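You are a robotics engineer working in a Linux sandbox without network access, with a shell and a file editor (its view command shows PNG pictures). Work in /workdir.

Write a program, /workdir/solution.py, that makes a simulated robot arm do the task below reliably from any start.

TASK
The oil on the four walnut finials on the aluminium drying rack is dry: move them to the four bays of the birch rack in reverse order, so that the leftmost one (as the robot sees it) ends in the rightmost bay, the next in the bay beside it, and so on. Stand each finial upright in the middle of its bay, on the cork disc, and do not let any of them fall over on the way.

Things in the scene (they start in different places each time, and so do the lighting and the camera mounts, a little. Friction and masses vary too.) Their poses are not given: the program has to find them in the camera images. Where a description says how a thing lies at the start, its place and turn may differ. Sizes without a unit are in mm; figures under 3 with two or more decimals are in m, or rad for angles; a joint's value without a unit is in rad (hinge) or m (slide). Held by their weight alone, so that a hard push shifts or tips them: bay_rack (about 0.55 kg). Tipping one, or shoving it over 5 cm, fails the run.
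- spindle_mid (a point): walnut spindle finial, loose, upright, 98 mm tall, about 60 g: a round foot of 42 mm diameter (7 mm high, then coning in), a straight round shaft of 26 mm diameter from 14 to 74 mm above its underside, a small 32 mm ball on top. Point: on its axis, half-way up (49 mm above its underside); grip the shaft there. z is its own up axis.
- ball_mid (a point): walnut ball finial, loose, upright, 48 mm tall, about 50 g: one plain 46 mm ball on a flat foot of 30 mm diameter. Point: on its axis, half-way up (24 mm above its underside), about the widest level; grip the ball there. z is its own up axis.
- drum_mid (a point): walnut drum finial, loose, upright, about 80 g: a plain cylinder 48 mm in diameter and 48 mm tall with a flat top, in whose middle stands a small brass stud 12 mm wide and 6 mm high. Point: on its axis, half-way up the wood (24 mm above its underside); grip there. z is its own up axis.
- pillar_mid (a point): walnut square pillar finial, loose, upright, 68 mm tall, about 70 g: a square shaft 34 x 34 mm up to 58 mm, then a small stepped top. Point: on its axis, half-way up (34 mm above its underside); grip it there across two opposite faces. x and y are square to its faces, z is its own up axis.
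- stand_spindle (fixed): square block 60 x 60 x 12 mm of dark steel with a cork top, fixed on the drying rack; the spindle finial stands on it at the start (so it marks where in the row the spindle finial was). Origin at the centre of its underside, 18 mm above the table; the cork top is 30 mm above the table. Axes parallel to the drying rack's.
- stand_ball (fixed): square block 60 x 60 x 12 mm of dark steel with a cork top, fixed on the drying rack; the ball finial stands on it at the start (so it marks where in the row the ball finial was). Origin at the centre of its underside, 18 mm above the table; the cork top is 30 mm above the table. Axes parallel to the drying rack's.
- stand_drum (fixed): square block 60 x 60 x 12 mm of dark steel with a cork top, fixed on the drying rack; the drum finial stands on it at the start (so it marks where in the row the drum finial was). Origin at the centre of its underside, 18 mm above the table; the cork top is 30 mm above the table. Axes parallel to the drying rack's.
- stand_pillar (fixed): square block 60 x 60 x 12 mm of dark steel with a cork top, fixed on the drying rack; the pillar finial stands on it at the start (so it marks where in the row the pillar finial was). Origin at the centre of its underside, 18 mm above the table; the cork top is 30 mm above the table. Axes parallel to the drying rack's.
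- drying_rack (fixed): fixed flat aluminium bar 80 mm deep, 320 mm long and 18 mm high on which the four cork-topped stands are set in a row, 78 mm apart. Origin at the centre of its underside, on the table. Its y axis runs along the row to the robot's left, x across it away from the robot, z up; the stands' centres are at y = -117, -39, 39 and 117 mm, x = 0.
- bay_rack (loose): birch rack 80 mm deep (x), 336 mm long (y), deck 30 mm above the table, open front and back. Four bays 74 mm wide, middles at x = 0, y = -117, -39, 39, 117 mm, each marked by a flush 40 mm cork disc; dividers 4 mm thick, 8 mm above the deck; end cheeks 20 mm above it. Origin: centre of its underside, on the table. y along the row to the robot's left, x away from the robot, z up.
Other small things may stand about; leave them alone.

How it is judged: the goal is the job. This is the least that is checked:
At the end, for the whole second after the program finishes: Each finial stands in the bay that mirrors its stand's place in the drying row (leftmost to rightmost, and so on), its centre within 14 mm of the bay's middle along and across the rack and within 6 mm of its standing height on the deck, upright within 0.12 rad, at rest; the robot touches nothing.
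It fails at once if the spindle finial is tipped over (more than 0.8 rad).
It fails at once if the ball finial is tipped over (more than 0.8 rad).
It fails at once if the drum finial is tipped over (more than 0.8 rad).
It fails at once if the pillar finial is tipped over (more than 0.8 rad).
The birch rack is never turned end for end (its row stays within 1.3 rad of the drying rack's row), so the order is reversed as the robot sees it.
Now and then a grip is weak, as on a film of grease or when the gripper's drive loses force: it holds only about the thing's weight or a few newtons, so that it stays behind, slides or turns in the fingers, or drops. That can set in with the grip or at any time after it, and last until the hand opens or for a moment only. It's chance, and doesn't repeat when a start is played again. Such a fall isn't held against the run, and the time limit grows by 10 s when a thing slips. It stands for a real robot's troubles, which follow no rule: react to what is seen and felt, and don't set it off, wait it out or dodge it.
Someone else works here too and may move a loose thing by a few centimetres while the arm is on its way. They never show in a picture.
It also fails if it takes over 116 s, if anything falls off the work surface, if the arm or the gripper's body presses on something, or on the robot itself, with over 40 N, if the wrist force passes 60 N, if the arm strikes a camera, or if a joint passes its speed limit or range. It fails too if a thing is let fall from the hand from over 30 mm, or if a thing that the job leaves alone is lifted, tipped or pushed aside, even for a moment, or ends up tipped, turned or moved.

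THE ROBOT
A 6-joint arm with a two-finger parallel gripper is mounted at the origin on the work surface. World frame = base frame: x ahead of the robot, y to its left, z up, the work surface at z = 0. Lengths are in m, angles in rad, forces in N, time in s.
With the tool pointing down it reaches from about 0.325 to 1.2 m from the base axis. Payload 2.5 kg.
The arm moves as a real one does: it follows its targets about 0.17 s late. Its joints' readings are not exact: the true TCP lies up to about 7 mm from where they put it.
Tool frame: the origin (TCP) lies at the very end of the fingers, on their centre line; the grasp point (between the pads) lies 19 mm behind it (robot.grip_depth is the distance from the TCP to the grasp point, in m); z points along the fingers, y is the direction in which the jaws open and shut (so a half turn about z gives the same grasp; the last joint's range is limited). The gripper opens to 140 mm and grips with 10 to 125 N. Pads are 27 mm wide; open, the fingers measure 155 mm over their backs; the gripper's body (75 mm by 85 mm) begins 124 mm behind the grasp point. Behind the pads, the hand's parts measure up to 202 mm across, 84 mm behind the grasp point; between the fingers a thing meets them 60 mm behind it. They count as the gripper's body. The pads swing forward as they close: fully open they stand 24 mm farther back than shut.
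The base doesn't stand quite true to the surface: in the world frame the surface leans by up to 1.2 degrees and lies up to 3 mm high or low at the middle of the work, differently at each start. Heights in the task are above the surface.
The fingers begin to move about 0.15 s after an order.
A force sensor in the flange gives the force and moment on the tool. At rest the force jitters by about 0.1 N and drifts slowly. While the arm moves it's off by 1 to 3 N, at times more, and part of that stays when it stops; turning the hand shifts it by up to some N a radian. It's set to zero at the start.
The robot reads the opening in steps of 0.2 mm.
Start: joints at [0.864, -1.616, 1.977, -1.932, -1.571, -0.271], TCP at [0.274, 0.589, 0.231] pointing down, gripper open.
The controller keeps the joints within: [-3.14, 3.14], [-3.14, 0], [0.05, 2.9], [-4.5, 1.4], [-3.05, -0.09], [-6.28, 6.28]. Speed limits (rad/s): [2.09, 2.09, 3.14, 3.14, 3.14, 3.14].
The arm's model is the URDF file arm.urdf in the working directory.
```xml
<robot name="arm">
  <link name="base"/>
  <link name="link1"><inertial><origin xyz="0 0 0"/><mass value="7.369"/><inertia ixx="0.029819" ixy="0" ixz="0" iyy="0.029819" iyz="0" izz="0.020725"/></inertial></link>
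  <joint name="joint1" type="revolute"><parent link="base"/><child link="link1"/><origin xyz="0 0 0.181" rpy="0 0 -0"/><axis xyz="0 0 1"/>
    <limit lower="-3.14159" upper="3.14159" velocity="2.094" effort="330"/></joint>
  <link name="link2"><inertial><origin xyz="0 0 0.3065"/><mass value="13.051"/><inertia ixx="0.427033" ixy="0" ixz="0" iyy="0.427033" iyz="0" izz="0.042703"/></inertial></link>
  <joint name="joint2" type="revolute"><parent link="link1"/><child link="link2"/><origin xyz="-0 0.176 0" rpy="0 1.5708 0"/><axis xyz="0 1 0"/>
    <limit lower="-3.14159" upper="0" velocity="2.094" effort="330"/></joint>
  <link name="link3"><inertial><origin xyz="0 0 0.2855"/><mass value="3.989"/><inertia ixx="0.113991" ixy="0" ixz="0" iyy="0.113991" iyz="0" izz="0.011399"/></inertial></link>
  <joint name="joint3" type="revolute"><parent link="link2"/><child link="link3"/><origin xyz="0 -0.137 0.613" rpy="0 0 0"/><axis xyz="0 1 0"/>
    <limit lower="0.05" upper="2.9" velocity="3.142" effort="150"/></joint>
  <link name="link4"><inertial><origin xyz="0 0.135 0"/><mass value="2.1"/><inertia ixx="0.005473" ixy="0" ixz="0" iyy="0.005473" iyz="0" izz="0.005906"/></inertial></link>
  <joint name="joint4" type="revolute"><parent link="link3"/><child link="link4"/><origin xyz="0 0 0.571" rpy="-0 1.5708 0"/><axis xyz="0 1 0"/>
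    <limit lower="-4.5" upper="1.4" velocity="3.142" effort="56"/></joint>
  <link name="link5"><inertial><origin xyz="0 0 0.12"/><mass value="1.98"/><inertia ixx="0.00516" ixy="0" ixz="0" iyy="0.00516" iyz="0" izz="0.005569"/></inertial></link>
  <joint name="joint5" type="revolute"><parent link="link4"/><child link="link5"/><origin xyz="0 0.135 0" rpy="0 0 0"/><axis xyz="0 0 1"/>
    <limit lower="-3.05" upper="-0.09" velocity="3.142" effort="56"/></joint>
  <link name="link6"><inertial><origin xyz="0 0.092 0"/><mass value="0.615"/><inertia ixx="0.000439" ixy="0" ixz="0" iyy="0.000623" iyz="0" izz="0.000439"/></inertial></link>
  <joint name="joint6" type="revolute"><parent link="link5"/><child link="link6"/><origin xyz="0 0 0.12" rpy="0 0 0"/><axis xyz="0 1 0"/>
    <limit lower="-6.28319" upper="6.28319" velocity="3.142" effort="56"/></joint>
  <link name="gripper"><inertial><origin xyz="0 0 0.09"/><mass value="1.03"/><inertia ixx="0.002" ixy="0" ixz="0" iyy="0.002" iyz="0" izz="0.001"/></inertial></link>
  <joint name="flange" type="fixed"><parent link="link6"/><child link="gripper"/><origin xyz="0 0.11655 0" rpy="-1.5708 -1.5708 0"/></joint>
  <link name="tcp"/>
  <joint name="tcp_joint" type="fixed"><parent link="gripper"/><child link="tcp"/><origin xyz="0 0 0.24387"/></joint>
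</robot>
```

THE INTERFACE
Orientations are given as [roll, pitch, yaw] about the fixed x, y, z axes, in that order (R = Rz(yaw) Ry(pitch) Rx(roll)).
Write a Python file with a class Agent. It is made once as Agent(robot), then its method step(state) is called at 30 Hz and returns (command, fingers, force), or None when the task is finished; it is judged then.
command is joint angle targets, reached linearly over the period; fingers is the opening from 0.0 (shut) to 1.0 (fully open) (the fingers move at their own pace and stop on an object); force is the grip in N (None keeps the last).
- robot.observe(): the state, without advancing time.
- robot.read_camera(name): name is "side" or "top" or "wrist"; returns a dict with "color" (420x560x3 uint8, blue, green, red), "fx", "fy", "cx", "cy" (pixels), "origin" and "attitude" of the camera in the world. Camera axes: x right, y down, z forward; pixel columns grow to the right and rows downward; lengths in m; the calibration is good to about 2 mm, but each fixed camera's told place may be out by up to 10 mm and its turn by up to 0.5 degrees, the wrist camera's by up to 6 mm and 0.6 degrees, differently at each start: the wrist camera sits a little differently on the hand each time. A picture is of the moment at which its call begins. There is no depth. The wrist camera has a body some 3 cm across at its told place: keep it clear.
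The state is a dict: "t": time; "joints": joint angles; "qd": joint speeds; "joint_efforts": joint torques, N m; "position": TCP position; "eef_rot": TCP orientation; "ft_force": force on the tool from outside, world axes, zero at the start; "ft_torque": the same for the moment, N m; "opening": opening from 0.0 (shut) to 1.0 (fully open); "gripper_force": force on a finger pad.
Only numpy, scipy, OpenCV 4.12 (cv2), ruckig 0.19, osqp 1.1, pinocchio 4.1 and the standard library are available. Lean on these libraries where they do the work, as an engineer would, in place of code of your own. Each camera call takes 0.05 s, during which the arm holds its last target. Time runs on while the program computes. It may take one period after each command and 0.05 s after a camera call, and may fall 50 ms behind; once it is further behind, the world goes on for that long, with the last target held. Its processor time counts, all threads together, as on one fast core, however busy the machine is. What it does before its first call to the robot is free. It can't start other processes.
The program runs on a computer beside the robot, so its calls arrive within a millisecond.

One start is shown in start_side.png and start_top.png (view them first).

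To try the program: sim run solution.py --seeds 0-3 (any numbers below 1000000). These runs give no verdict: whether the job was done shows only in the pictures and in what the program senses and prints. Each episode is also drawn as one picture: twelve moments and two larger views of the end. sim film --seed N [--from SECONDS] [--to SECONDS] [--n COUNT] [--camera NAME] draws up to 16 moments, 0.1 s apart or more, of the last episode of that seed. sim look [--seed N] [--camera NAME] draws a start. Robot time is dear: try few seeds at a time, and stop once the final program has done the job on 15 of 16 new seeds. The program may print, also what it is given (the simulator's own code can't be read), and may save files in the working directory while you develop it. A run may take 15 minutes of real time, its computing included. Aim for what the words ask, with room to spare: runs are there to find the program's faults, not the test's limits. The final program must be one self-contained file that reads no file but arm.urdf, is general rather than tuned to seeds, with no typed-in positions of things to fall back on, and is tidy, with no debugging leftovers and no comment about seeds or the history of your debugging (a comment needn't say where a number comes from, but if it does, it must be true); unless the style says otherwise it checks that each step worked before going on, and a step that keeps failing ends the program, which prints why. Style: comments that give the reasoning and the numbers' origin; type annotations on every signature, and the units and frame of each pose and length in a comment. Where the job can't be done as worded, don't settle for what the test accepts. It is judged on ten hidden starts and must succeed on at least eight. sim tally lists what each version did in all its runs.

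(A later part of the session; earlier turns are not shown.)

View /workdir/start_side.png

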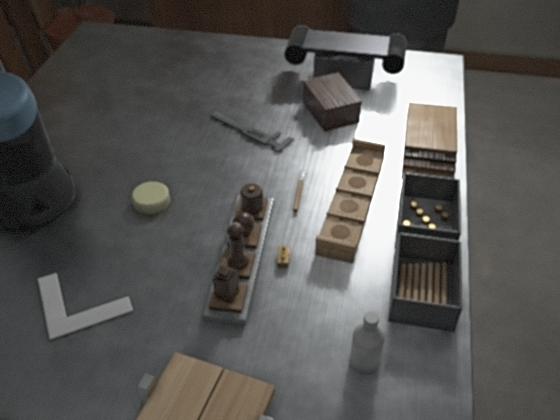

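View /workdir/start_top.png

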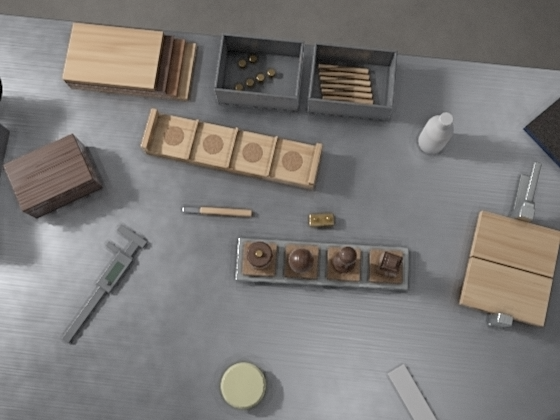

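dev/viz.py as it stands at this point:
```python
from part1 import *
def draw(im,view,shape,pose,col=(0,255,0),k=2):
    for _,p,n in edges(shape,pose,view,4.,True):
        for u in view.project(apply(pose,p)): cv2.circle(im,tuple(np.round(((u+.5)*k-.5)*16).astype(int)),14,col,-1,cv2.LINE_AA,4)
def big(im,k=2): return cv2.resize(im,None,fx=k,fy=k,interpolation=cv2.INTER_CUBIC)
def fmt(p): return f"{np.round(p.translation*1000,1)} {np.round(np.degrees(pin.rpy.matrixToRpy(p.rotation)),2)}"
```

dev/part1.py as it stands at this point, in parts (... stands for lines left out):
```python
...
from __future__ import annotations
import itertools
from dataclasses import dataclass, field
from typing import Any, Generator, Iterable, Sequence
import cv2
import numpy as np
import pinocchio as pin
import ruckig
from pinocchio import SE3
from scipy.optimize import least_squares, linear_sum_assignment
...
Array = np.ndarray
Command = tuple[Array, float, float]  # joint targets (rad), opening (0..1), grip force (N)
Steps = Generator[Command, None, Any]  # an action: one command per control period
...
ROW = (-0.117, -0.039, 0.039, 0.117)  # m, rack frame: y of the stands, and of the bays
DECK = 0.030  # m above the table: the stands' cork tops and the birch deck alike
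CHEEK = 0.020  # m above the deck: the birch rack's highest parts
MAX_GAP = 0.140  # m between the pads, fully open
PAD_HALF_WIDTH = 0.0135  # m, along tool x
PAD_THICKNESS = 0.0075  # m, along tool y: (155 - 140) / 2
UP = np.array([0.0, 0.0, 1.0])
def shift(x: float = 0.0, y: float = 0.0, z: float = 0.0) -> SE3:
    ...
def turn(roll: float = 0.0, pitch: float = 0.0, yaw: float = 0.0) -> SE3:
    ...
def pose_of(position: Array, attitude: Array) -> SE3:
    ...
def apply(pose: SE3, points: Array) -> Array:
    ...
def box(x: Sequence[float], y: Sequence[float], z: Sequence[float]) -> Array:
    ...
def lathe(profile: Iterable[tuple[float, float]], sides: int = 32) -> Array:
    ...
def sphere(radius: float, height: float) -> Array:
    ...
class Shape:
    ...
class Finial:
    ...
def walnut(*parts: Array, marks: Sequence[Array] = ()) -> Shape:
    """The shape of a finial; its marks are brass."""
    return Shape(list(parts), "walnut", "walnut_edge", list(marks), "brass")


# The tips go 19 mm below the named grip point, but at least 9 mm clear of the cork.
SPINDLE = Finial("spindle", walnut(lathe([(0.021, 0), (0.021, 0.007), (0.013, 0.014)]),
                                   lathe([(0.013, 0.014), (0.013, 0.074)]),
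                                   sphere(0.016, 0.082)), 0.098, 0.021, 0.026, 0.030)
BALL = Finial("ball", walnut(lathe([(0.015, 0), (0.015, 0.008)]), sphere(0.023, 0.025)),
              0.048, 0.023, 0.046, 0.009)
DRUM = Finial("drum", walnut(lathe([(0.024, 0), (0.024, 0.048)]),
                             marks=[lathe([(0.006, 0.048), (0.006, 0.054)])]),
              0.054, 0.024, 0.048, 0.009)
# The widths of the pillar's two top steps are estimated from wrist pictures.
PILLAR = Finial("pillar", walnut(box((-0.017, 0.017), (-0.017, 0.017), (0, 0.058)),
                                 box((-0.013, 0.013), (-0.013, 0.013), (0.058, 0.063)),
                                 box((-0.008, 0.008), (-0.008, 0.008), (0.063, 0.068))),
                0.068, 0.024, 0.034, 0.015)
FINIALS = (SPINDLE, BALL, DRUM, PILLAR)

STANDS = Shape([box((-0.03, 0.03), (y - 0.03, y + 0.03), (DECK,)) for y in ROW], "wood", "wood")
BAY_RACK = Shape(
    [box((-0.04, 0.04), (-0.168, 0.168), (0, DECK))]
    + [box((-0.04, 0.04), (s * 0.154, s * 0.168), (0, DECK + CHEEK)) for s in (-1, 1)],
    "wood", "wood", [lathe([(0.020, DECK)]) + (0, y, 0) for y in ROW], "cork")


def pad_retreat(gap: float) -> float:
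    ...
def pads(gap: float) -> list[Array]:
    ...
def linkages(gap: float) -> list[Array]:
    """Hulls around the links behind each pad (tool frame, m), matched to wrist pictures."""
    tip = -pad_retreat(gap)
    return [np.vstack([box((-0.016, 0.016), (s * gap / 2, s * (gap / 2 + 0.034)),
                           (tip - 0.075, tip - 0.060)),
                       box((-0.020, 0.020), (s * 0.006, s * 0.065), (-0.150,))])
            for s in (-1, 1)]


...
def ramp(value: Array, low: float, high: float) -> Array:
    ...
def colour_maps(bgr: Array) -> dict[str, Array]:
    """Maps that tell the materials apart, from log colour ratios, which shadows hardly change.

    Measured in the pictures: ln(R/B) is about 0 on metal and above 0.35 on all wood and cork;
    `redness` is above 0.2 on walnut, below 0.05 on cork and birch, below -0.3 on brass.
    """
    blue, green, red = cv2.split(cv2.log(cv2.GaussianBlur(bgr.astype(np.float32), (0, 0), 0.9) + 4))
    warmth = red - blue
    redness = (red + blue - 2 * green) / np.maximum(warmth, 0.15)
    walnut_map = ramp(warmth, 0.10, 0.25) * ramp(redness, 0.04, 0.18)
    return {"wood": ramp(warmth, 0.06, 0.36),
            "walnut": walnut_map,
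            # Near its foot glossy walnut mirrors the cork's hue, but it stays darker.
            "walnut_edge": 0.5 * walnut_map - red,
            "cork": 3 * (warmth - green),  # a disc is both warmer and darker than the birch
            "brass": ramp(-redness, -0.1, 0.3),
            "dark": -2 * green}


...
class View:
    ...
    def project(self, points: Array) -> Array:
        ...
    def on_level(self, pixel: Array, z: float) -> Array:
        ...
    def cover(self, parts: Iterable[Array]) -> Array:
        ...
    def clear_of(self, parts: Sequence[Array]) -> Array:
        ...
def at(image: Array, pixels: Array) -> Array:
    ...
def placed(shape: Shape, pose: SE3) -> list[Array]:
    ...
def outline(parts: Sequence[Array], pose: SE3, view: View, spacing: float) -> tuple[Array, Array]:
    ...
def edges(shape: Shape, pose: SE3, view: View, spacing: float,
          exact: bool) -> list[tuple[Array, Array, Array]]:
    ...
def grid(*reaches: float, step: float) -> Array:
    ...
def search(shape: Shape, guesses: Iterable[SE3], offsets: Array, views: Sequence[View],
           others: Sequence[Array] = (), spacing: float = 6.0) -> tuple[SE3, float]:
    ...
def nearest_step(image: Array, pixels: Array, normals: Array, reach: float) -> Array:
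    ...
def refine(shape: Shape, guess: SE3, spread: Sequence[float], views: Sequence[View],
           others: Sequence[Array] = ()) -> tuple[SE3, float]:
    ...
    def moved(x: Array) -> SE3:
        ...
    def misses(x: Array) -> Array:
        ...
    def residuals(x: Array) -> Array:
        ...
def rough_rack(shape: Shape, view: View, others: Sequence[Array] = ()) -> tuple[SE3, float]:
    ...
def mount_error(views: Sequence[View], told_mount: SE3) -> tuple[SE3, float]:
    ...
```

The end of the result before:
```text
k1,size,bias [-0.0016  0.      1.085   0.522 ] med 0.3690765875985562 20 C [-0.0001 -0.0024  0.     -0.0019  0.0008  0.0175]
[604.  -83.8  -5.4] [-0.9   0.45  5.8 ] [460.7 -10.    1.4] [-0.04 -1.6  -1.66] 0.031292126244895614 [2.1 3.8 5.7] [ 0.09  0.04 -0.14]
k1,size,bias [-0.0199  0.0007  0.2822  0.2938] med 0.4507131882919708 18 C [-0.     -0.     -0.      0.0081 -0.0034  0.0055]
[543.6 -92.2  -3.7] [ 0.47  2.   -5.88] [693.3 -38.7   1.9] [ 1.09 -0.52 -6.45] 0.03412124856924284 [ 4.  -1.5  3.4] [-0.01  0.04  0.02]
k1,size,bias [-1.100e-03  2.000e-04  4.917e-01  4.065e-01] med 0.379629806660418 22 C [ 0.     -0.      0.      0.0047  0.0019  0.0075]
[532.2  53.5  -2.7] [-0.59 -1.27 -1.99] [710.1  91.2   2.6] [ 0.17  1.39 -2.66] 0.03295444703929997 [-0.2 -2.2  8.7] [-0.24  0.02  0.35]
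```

```bash
cd /workdir; cat > dev/t6.py <<'E'
import sys,glob,pickle,time;sys.path.insert(0,'dev')
from viz import *
np.set_printoptions(suppress=True)
Ls=[pickle.load(open(f,'rb')) for f in sorted(glob.glob('data/c_*'))]
def mk(c): return View(colour_maps(c['color']),np.array([c['fx'],c['fy']]),np.array([c['cx'],c['cy']]),pose_of(c['origin'],c['attitude']))
crops=[]
for n,L in enumerate(Ls):
  top=mk(L[0]['top']);dry,s1=rough_rack(STANDS,top);bay,s2=rough_rack(BAY_RACK,top,placed(STANDS,dry))
  V=[mk(d['wrist']) for d in L];T=[pose_of(d['st']['position'],d['st']['eef_rot']) for d in L]
  told=T[0].inverse()*V[0].pose
  E,s=mount_error(V[:2],told)
  for v,tt,d in zip(V,T,L):
        v.pose=tt*E*tt.inverse()*v.pose;g=d['st']['opening']*.14;v.hand=[apply(tt,p) for p in pads(g)+linkages(g)]
  for j,(sh,p,vs) in enumerate(((STANDS,dry,range(1,8)),(BAY_RACK,bay,range(3 if n==1 else 1,11)))):
    for i in vs:
        q,sc=search(sh,[p*turn(yaw=a) for a in np.arange(-.09,.1,.03)],grid(.04,.04,0,step=.004),[V[i]],spacing=14)
        q,su=refine(sh,q,(.005,.005,.01,.012,.012,.03),[V[i]])
        q,su=refine(sh,q,(.005,.005,.01,.012,.012,.03),[V[i]])
        print(n,j,i,fmt(q),round(sc,2),round(su,2),'camz',V[i].pose.translation.round(3))
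        if j==0 and i==1:
            im=big(L[i]['wrist']['color'],4);draw(im,V[i],sh,q,k=4);crops.append(im[:1400,900:1400])
cv2.imwrite('pics/m.png',np.hstack(crops))
E
python3 dev/t6.py
```

View /workdir/pics/m.png

```text
0 0 1 [606.6 -83.3  -4.2] [-0.76 -0.02  6.88] 0.78 0.9 camz [0.592 0.02  0.501]
0 0 2 [608.4 -80.5  -1.5] [0.12 0.02 6.73] 0.57 0.77 camz [0.578 0.136 0.381]
0 0 3 [607.3 -82.8  -3.9] [-0.4   0.08  6.87] 0.71 0.83 camz [0.587 0.058 0.381]
0 0 4 [605.9 -83.1  -2.9] [-0.74 -0.09  6.83] 0.59 0.88 camz [ 0.597 -0.019  0.381]
0 0 5 [604.3 -83.4  -4. ] [-0.06  0.1   6.86] 0.56 0.94 camz [ 0.606 -0.096  0.381]
0 0 6 [607.8 -80.   -4.3] [ 0.21 -0.25  6.91] 0.58 0.79 camz [0.461 0.091 0.501]
0 0 7 [605.8 -80.1  -2.3] [ 0.66 -1.2   7.17] 0.56 0.73 camz [ 0.457 -0.026  0.351]
0 1 1 [462.1 -11.8   4. ] [ 0.58 -1.06 -0.9 ] 0.57 0.98 camz [0.592 0.02  0.501]
0 1 2 [463.1 -11.3   1.8] [ 0.03 -0.7  -0.81] 0.52 0.91 camz [0.578 0.136 0.381]
0 1 3 [462.7 -11.7   3.4] [-0.3  -1.03 -0.58] 0.48 0.95 camz [0.587 0.058 0.381]
0 1 4 [461.8 -11.8   3.9] [ 0.47 -1.19 -0.99] 0.46 0.95 camz [ 0.597 -0.019  0.381]
0 1 5 [459.7 -12.5   2.4] [-0.21 -0.53 -0.66] 0.42 0.96 camz [ 0.606 -0.096  0.381]
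0 1 6 [461.1  -9.9   2.2] [-0.17  0.45 -0.68] 0.77 0.95 camz [0.461 0.091 0.501]
0 1 7 [460.7  -9.4   4.6] [ 0.84 -0.21 -0.75] 0.5 0.98 camz [ 0.457 -0.026  0.351]
0 1 8 [463.5 -10.3  -3.1] [-0.08  0.52 -0.59] 0.4 0.93 camz [0.466 0.208 0.351]
0 1 9 [464.  -10.3  -2.7] [-0.16  0.56 -0.54] 0.35 0.93 camz [0.466 0.208 0.271]
0 1 10 [463.7 -10.1  -2.5] [-0.05  0.76 -0.66] 0.34 0.96 camz [0.466 0.208 0.255]
1 0 1 [546.9 -91.6  -6.9] [ 0.84 -0.01 -5.54] 0.8 0.83 camz [ 0.563 -0.003  0.503]
1 0 2 [547.  -90.9  -1.4] [-0.31  0.08 -5.58] 0.66 0.73 camz [0.577 0.113 0.383]
1 0 3 [546.2 -91.5  -5.9] [ 1.2   0.01 -5.57] 0.71 0.78 camz [0.567 0.036 0.383]
1 0 4 [545.6 -91.7  -5.4] [ 0.94 -0.08 -5.53] 0.63 0.81 camz [ 0.558 -0.042  0.383]
1 0 5 [544.7 -92.2  -5.6] [ 0.28  0.03 -5.41] 0.58 0.9 camz [ 0.549 -0.119  0.383]
1 0 6 [546.3 -92.8  -8.3] [ 0.25  0.11 -5.38] 0.55 0.84 camz [0.695 0.061 0.503]
1 0 7 [545.  -92.4  -3.6] [ 0.55  0.82 -5.43] 0.58 0.84 camz [ 0.681 -0.055  0.353]
1 1 3 [694.5 -37.9   2.5] [ 0.89 -0.59 -6.19] 0.57 0.99 camz [0.567 0.036 0.383]
1 1 4 [694.3 -38.3   1.5] [ 0.75 -0.51 -6.23] 0.52 0.99 camz [ 0.558 -0.042  0.383]
1 1 5 [693.8 -38.4   1. ] [ 0.7  -0.35 -6.21] 0.47 0.97 camz [ 0.549 -0.119  0.383]
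1 1 6 [695.5 -37.6   4.3] [ 1.3  -0.33 -6.02] 0.85 0.98 camz [0.695 0.061 0.503]
1 1 7 [693.4 -38.2   3.6] [ 1.45 -0.45 -5.98] 0.54 0.98 camz [ 0.681 -0.055  0.353]
1 1 8 [695.8 -35.6   5.8] [ 1.04 -0.41 -5.85] 0.41 0.91 camz [0.709 0.177 0.353]
1 1 9 [694.8 -37.1   0.4] [ 0.81 -0.48 -5.99] 0.37 0.91 camz [0.709 0.177 0.273]
1 1 10 [694.3 -37.4  -0.9] [ 0.98 -0.44 -6.12] 0.35 0.93 camz [0.709 0.177 0.259]
2 0 1 [532.9  53.6  -0.8] [-0.37  0.01 -1.58] 0.88 0.94 camz [0.527 0.133 0.497]
2 0 2 [533.   54.6  -1.3] [ 0.01 -0.01 -1.7 ] 0.6 0.71 camz [0.531 0.25  0.377]
2 0 3 [532.6  54.3  -1. ] [-0.09 -0.07 -1.61] 0.78 0.81 camz [0.528 0.172 0.377]
2 0 4 [532.   53.8  -1.8] [-0.16 -0.07 -1.56] 0.68 0.87 camz [0.525 0.094 0.377]
2 0 5 [531.1  53.3  -1.4] [-0.35 -0.02 -1.48] 0.5 0.93 camz [0.522 0.017 0.377]
2 0 6 [532.   52.5  -2.6] [-0.17  0.59 -1.82] 0.59 0.73 camz [0.707 0.173 0.497]
2 0 7 [532.9  52.5   0.5] [-0.31 -0.12 -1.68] 0.49 0.82 camz [0.702 0.057 0.347]
2 1 1 [710.1  92.3   6.4] [ 0.64  0.77 -1.97] 0.68 0.99 camz [0.527 0.133 0.497]
2 1 2 [710.3  93.7   7. ] [ 0.11  0.42 -2.27] 0.47 1.0 camz [0.531 0.25  0.377]
2 1 3 [710.8  92.5   4.7] [ 0.26  0.61 -2.08] 0.51 1.0 camz [0.528 0.172 0.377]
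2 1 4 [710.2  92.    4. ] [ 0.14  0.72 -2.14] 0.51 1.0 camz [0.525 0.094 0.377]
2 1 5 [709.9  91.6   2.6] [-0.16  0.5  -2.15] 0.46 0.99 camz [0.522 0.017 0.377]
2 1 6 [712.1  91.5   5.5] [ 0.8  -0.06 -2.17] 0.86 0.96 camz [0.707 0.173 0.497]
2 1 7 [710.5  91.2   3.9] [ 0.68 -0.14 -2.23] 0.55 0.99 camz [0.702 0.057 0.347]
2 1 8 [712.8  92.8   7. ] [ 0.22  0.19 -1.86] 0.44 0.9 camz [0.711 0.29  0.347]
2 1 9 [712.9  92.5   1.3] [ 0.91  0.43 -1.66] 0.38 0.88 camz [0.711 0.29  0.267]
2 1 10 [712.6  92.3   0.4] [ 0.91  0.37 -1.82] 0.37 0.89 camz [0.711 0.29  0.253]
```

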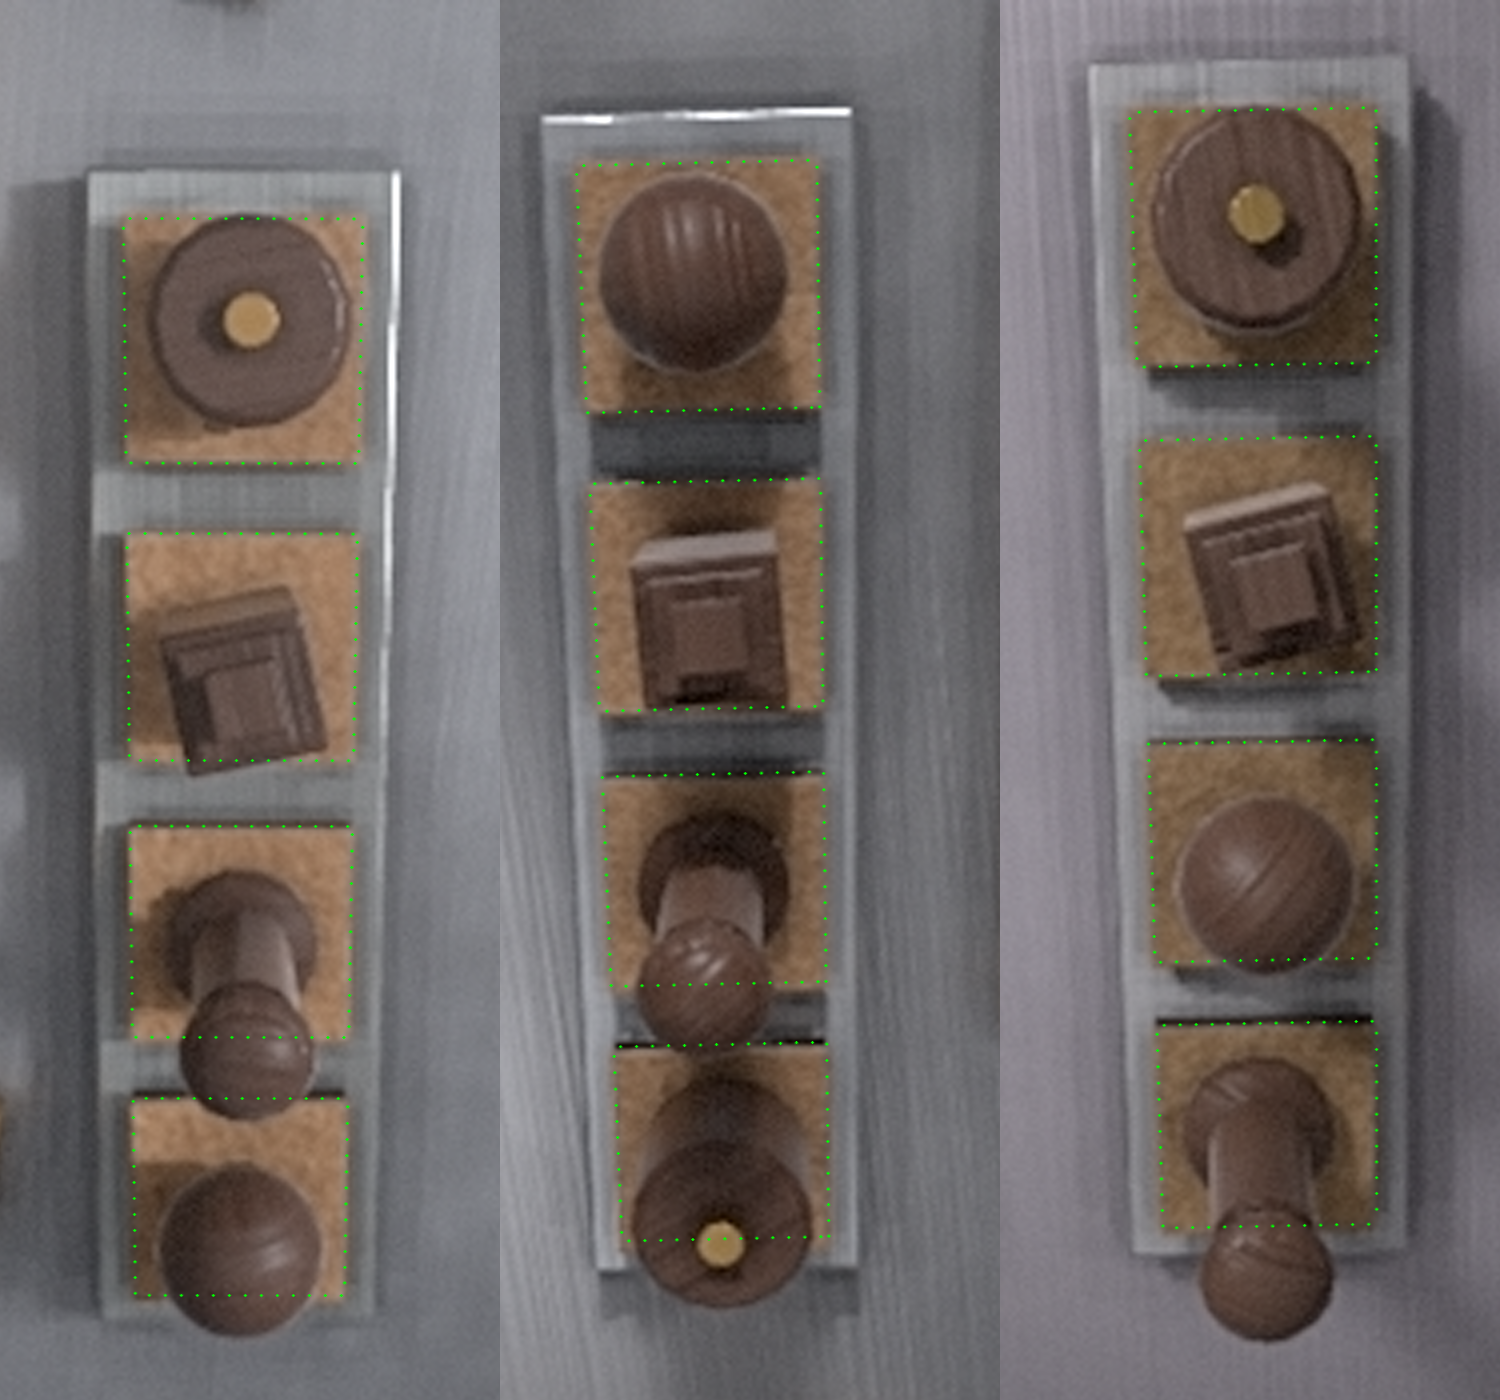

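```bash
cd /workdir; python3 - <<'E'
s=open('dev/part1.py').read()
s=s.replace("""    blue, green, red = cv2.split(cv2.log(cv2.GaussianBlur(bgr.astype(np.float32), (0, 0), 0.9) + 4))
""","""    smooth = cv2.GaussianBlur(bgr.astype(np.float32), (0, 0), 0.9) + 4
    blue, green, red = cv2.split(cv2.log(smooth))
""")
s=s.replace("""            "walnut": walnut_map,""","""            # A plain difference, since blur drags a ratio's step over to the darker side.
            "wood_edge": (smooth[..., 2] - smooth[..., 0]) / 70,
            "walnut": walnut_map,""")
s=s.replace('"wood", "wood"','"wood", "wood_edge"')
s=s.replace("(y - 0.03, y + 0.03), (DECK,))","(y - 0.03, y + 0.03), (DECK - 0.002, DECK))")
s=s.replace("""box((-0.016, 0.016), (s * gap / 2, s * (gap / 2 + 0.034)),
                           (tip - 0.075, tip - 0.060)),
                       box((-0.020, 0.020), (s * 0.006, s * 0.065), (-0.150,))""","""box((-0.018, 0.018), (s * (gap / 2 + 0.008), s * (gap / 2 + 0.034)),
                           (tip - 0.075, tip - 0.060)),
                       box((-0.020, 0.020), (s * 0.008, s * 0.060), (-0.180,))""")
open('dev/part1.py','w').write(s)
E
python3 dev/t6.py; python3 dev/t4.py >/dev/null
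```

View /workdir/pics/m1.png

```text
0 0 1 [607.8 -84.4   1.9] [-0.04 -0.01  6.32] 0.81 0.89 camz [0.591 0.018 0.501]
0 0 2 [608.2 -83.3   1.1] [0.11 0.14 6.32] 0.56 0.82 camz [0.577 0.134 0.381]
0 0 3 [607.5 -83.9   1.4] [0.03 0.14 6.35] 0.73 0.9 camz [0.587 0.057 0.381]
0 0 4 [606.7 -84.5   1.1] [-0.18  0.03  6.33] 0.72 0.88 camz [ 0.596 -0.021  0.381]
0 0 5 [606.  -84.9   0.4] [-0.34 -0.03  6.37] 0.65 0.96 camz [ 0.605 -0.098  0.381]
0 0 6 [607.7 -82.9   3.8] [-0.02 -0.11  6.45] 0.53 0.83 camz [0.46  0.09  0.501]
0 0 7 [606.1 -83.4   1.7] [-0.07 -0.29  6.6 ] 0.5 0.78 camz [ 0.456 -0.027  0.351]
0 1 1 [462.3 -13.5  -0.6] [-0.39  0.07 -1.11] 0.6 0.93 camz [0.591 0.018 0.501]
0 1 2 [463.1 -12.7   0. ] [-0.98 -0.14 -0.83] 0.47 0.89 camz [0.577 0.134 0.381]
0 1 3 [462.  -13.3  -1.1] [-0.58 -0.3  -0.95] 0.48 0.93 camz [0.587 0.057 0.381]
0 1 4 [460.8 -13.6  -2.3] [-0.59 -0.35 -0.95] 0.51 0.9 camz [ 0.596 -0.021  0.381]
0 1 5 [459.7 -13.6  -3.1] [-0.03 -0.3  -1.15] 0.43 0.95 camz [ 0.605 -0.098  0.381]
0 1 6 [463.6 -12.    2. ] [-0.15  0.01 -1.07] 0.7 1.0 camz [0.46  0.09  0.501]
0 1 7 [461.7 -12.1   0.8] [-0.19 -0.21 -1.03] 0.54 0.97 camz [ 0.456 -0.027  0.351]
0 1 8 [464.2 -12.1  -1.3] [-0.25  0.13 -1.03] 0.38 0.96 camz [0.465 0.207 0.351]
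0 1 9 [463.1 -11.5   0.3] [-0.35  0.34 -1.21] 0.35 0.92 camz [0.465 0.207 0.271]
0 1 10 [463.4 -11.5  -0.7] [-0.04  0.32 -1.1 ] 0.35 0.94 camz [0.465 0.207 0.255]
1 0 1 [546.9 -93.1   0.5] [ 0.42 -0.05 -5.66] 0.85 0.91 camz [ 0.562 -0.004  0.503]
1 0 2 [546.5 -93.   -0.7] [ 0.24 -0.39 -5.69] 0.66 0.85 camz [0.576 0.112 0.383]
1 0 3 [546.1 -92.8  -0.5] [ 0.71 -0.26 -5.71] 0.76 0.85 camz [0.567 0.035 0.383]
1 0 4 [545.6 -93.1  -0.1] [ 0.51 -0.08 -5.7 ] 0.75 0.88 camz [ 0.558 -0.043  0.383]
1 0 5 [545.  -93.6  -1. ] [-0.06 -0.09 -5.67] 0.66 0.94 camz [ 0.548 -0.12   0.383]
1 0 6 [547.2 -93.3  -1.3] [ 0.2  -0.15 -5.5 ] 0.6 0.83 camz [0.694 0.06  0.503]
1 0 7 [545.3 -93.3  -1.4] [ 0.74 -0.28 -5.7 ] 0.66 0.86 camz [ 0.68  -0.056  0.353]
1 1 3 [695.1 -39.9   1.7] [ 0.16 -0.77 -6.42] 0.6 0.98 camz [0.567 0.035 0.383]
1 1 4 [695.2 -40.2  -0.1] [ 0.23 -0.69 -6.39] 0.57 0.97 camz [ 0.558 -0.043  0.383]
1 1 5 [695.3 -40.2  -1.6] [ 0.41 -0.68 -6.34] 0.52 0.98 camz [ 0.548 -0.12   0.383]
1 1 6 [695.4 -39.2   3. ] [ 1.05 -0.21 -6.2 ] 0.86 0.99 camz [0.694 0.06  0.503]
1 1 7 [693.4 -39.8   1.2] [ 0.81 -0.26 -6.18] 0.56 0.99 camz [ 0.68  -0.056  0.353]
1 1 8 [694.8 -39.4   0.8] [ 0.44 -0.17 -6.08] 0.4 0.95 camz [0.708 0.176 0.353]
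1 1 9 [694.1 -39.6   0.4] [ 0.42 -0.48 -6.08] 0.33 0.88 camz [0.708 0.176 0.273]
1 1 10 [693.6 -39.6   1.4] [ 0.15 -0.55 -6.25] 0.34 0.93 camz [0.708 0.176 0.259]
2 0 1 [530.7  52.6   4.6] [ 0.34  0.01 -1.07] 0.85 0.96 camz [0.528 0.132 0.498]
2 0 2 [533.1  53.1   4.2] [-0.25  0.14 -1.09] 0.61 0.77 camz [0.532 0.249 0.378]
2 0 3 [531.8  52.9   4. ] [-0.02  0.2  -1.06] 0.76 0.89 camz [0.529 0.171 0.378]
2 0 4 [530.4  52.4   3.6] [-0.17  0.18 -1.04] 0.67 0.95 camz [0.526 0.093 0.378]
2 0 5 [528.9  52.1   3.5] [-0.06  0.1  -1.02] 0.63 0.94 camz [0.523 0.015 0.378]
2 0 6 [531.4  49.7   4.7] [ 0.06  0.33 -1.18] 0.58 0.83 camz [0.708 0.172 0.498]
2 0 7 [530.1  49.4   4.2] [-0.33  0.62 -1.21] 0.49 0.92 camz [0.703 0.055 0.348]
2 1 1 [710.   92.    0.3] [-0.02  0.61 -1.7 ] 0.64 0.98 camz [0.528 0.132 0.498]
2 1 2 [712.4  93.    3.1] [-0.12 -0.32 -1.82] 0.49 0.95 camz [0.532 0.249 0.378]
2 1 3 [711.2  92.7   2.7] [ 0.35 -0.5  -1.57] 0.51 0.94 camz [0.529 0.171 0.378]
2 1 4 [710.   92.3   2. ] [ 0.19 -0.41 -1.55] 0.46 1.0 camz [0.526 0.093 0.378]
2 1 5 [709.3  92.   -0.6] [-0.1  -0.26 -1.57] 0.46 1.0 camz [0.523 0.015 0.378]
2 1 6 [710.   89.6   3. ] [ 0.3   0.31 -1.69] 0.8 1.0 camz [0.708 0.172 0.498]
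2 1 7 [708.4  89.4   1.5] [ 0.18  0.3  -1.66] 0.53 0.98 camz [0.703 0.055 0.348]
2 1 8 [712.6  89.6   2.7] [-0.32  0.19 -1.68] 0.4 0.93 camz [0.712 0.289 0.348]
2 1 9 [712.8  89.7  -0.4] [ 0.23  0.52 -1.66] 0.35 0.89 camz [0.712 0.289 0.268]
2 1 10 [712.9  89.6  -1.1] [ 0.39  0.34 -1.7 ] 0.35 0.88 camz [0.712 0.289 0.253]
```

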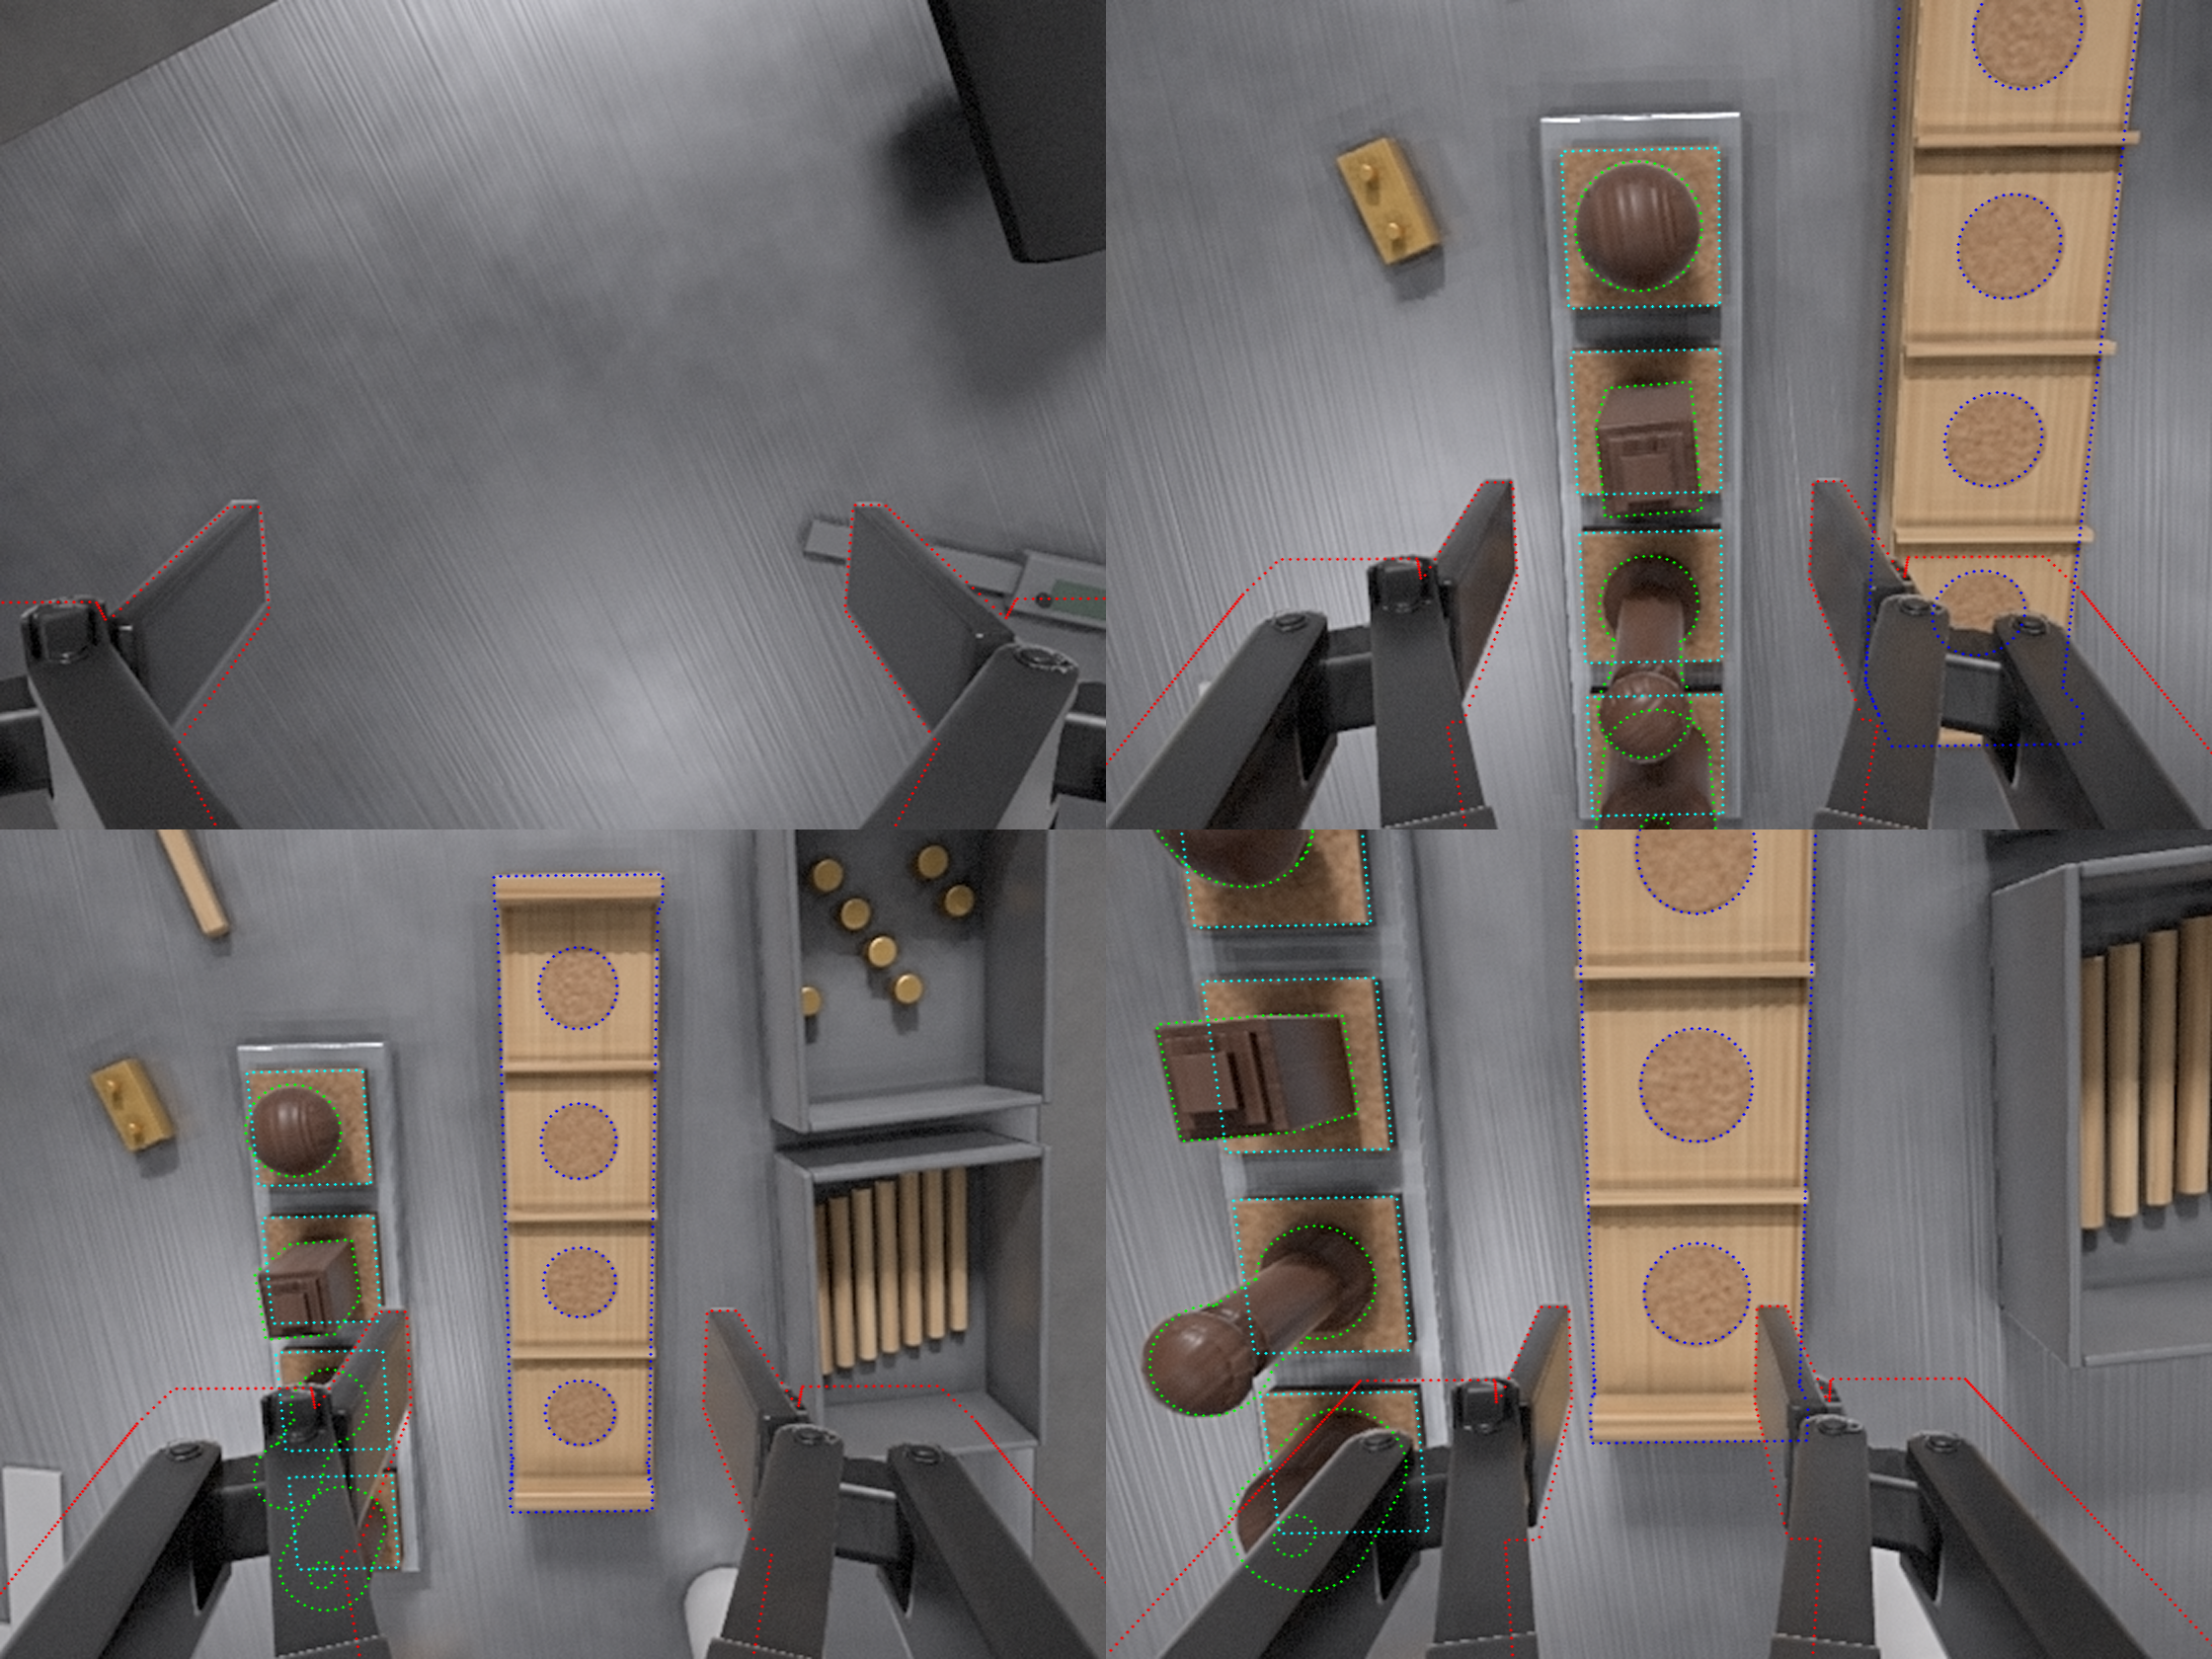

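```bash
cd /workdir; cat > dev/t7.py <<'E'
import sys,glob,pickle,time;sys.path.insert(0,'dev')
from viz import *
np.set_printoptions(suppress=True)
Ls=[pickle.load(open(f,'rb')) for f in sorted(glob.glob('data/c_*'))]
def mk(c): return View(colour_maps(c['color']),np.array([c['fx'],c['fy']]),np.array([c['cx'],c['cy']]),pose_of(c['origin'],c['attitude']))
rows=[]
for n,L in enumerate(Ls):
  V=[mk(d['wrist']) for d in L];T=[pose_of(d['st']['position'],d['st']['eef_rot']) for d in L]
  told=T[0].inverse()*V[0].pose
  E,s=mount_error(V[:2],told);print(fmt(E),s)
  r=[]
  for idx,xs in (((0,1),(55,410)),((2,3,4,5,6),(135,335)),((8,9,10),(235,))):
    im=big(np.clip(np.mean([L[i]['wrist']['color'] for i in idx],0)*1.4,0,255).astype(np.uint8),5);g=L[idx[0]]['st']['opening']*.14
    v=V[0];v.pose=E*told
    draw(im,v,Shape(pads(g),'dark','dark'),SE3.Identity(),(0,0,255),5)
    r+=[im[225*5:345*5,x*5:(x+85)*5] for x in xs]
  rows.append(np.hstack(r))
cv2.imwrite('pics/m.png',np.vstack(rows))
E
python3 dev/t7.py
```

View /workdir/pics/m.png

```text
[0.5 3.6 4.3] [-0.27 -0.04  0.3 ] 0.5535714285714286
[ 3.2 -1.7  1.9] [-0.11  0.    0.15] 0.6283185840707964
[-1.5 -2.   7.7] [ 0.19  0.02 -0.22] 0.6181818181818182
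```

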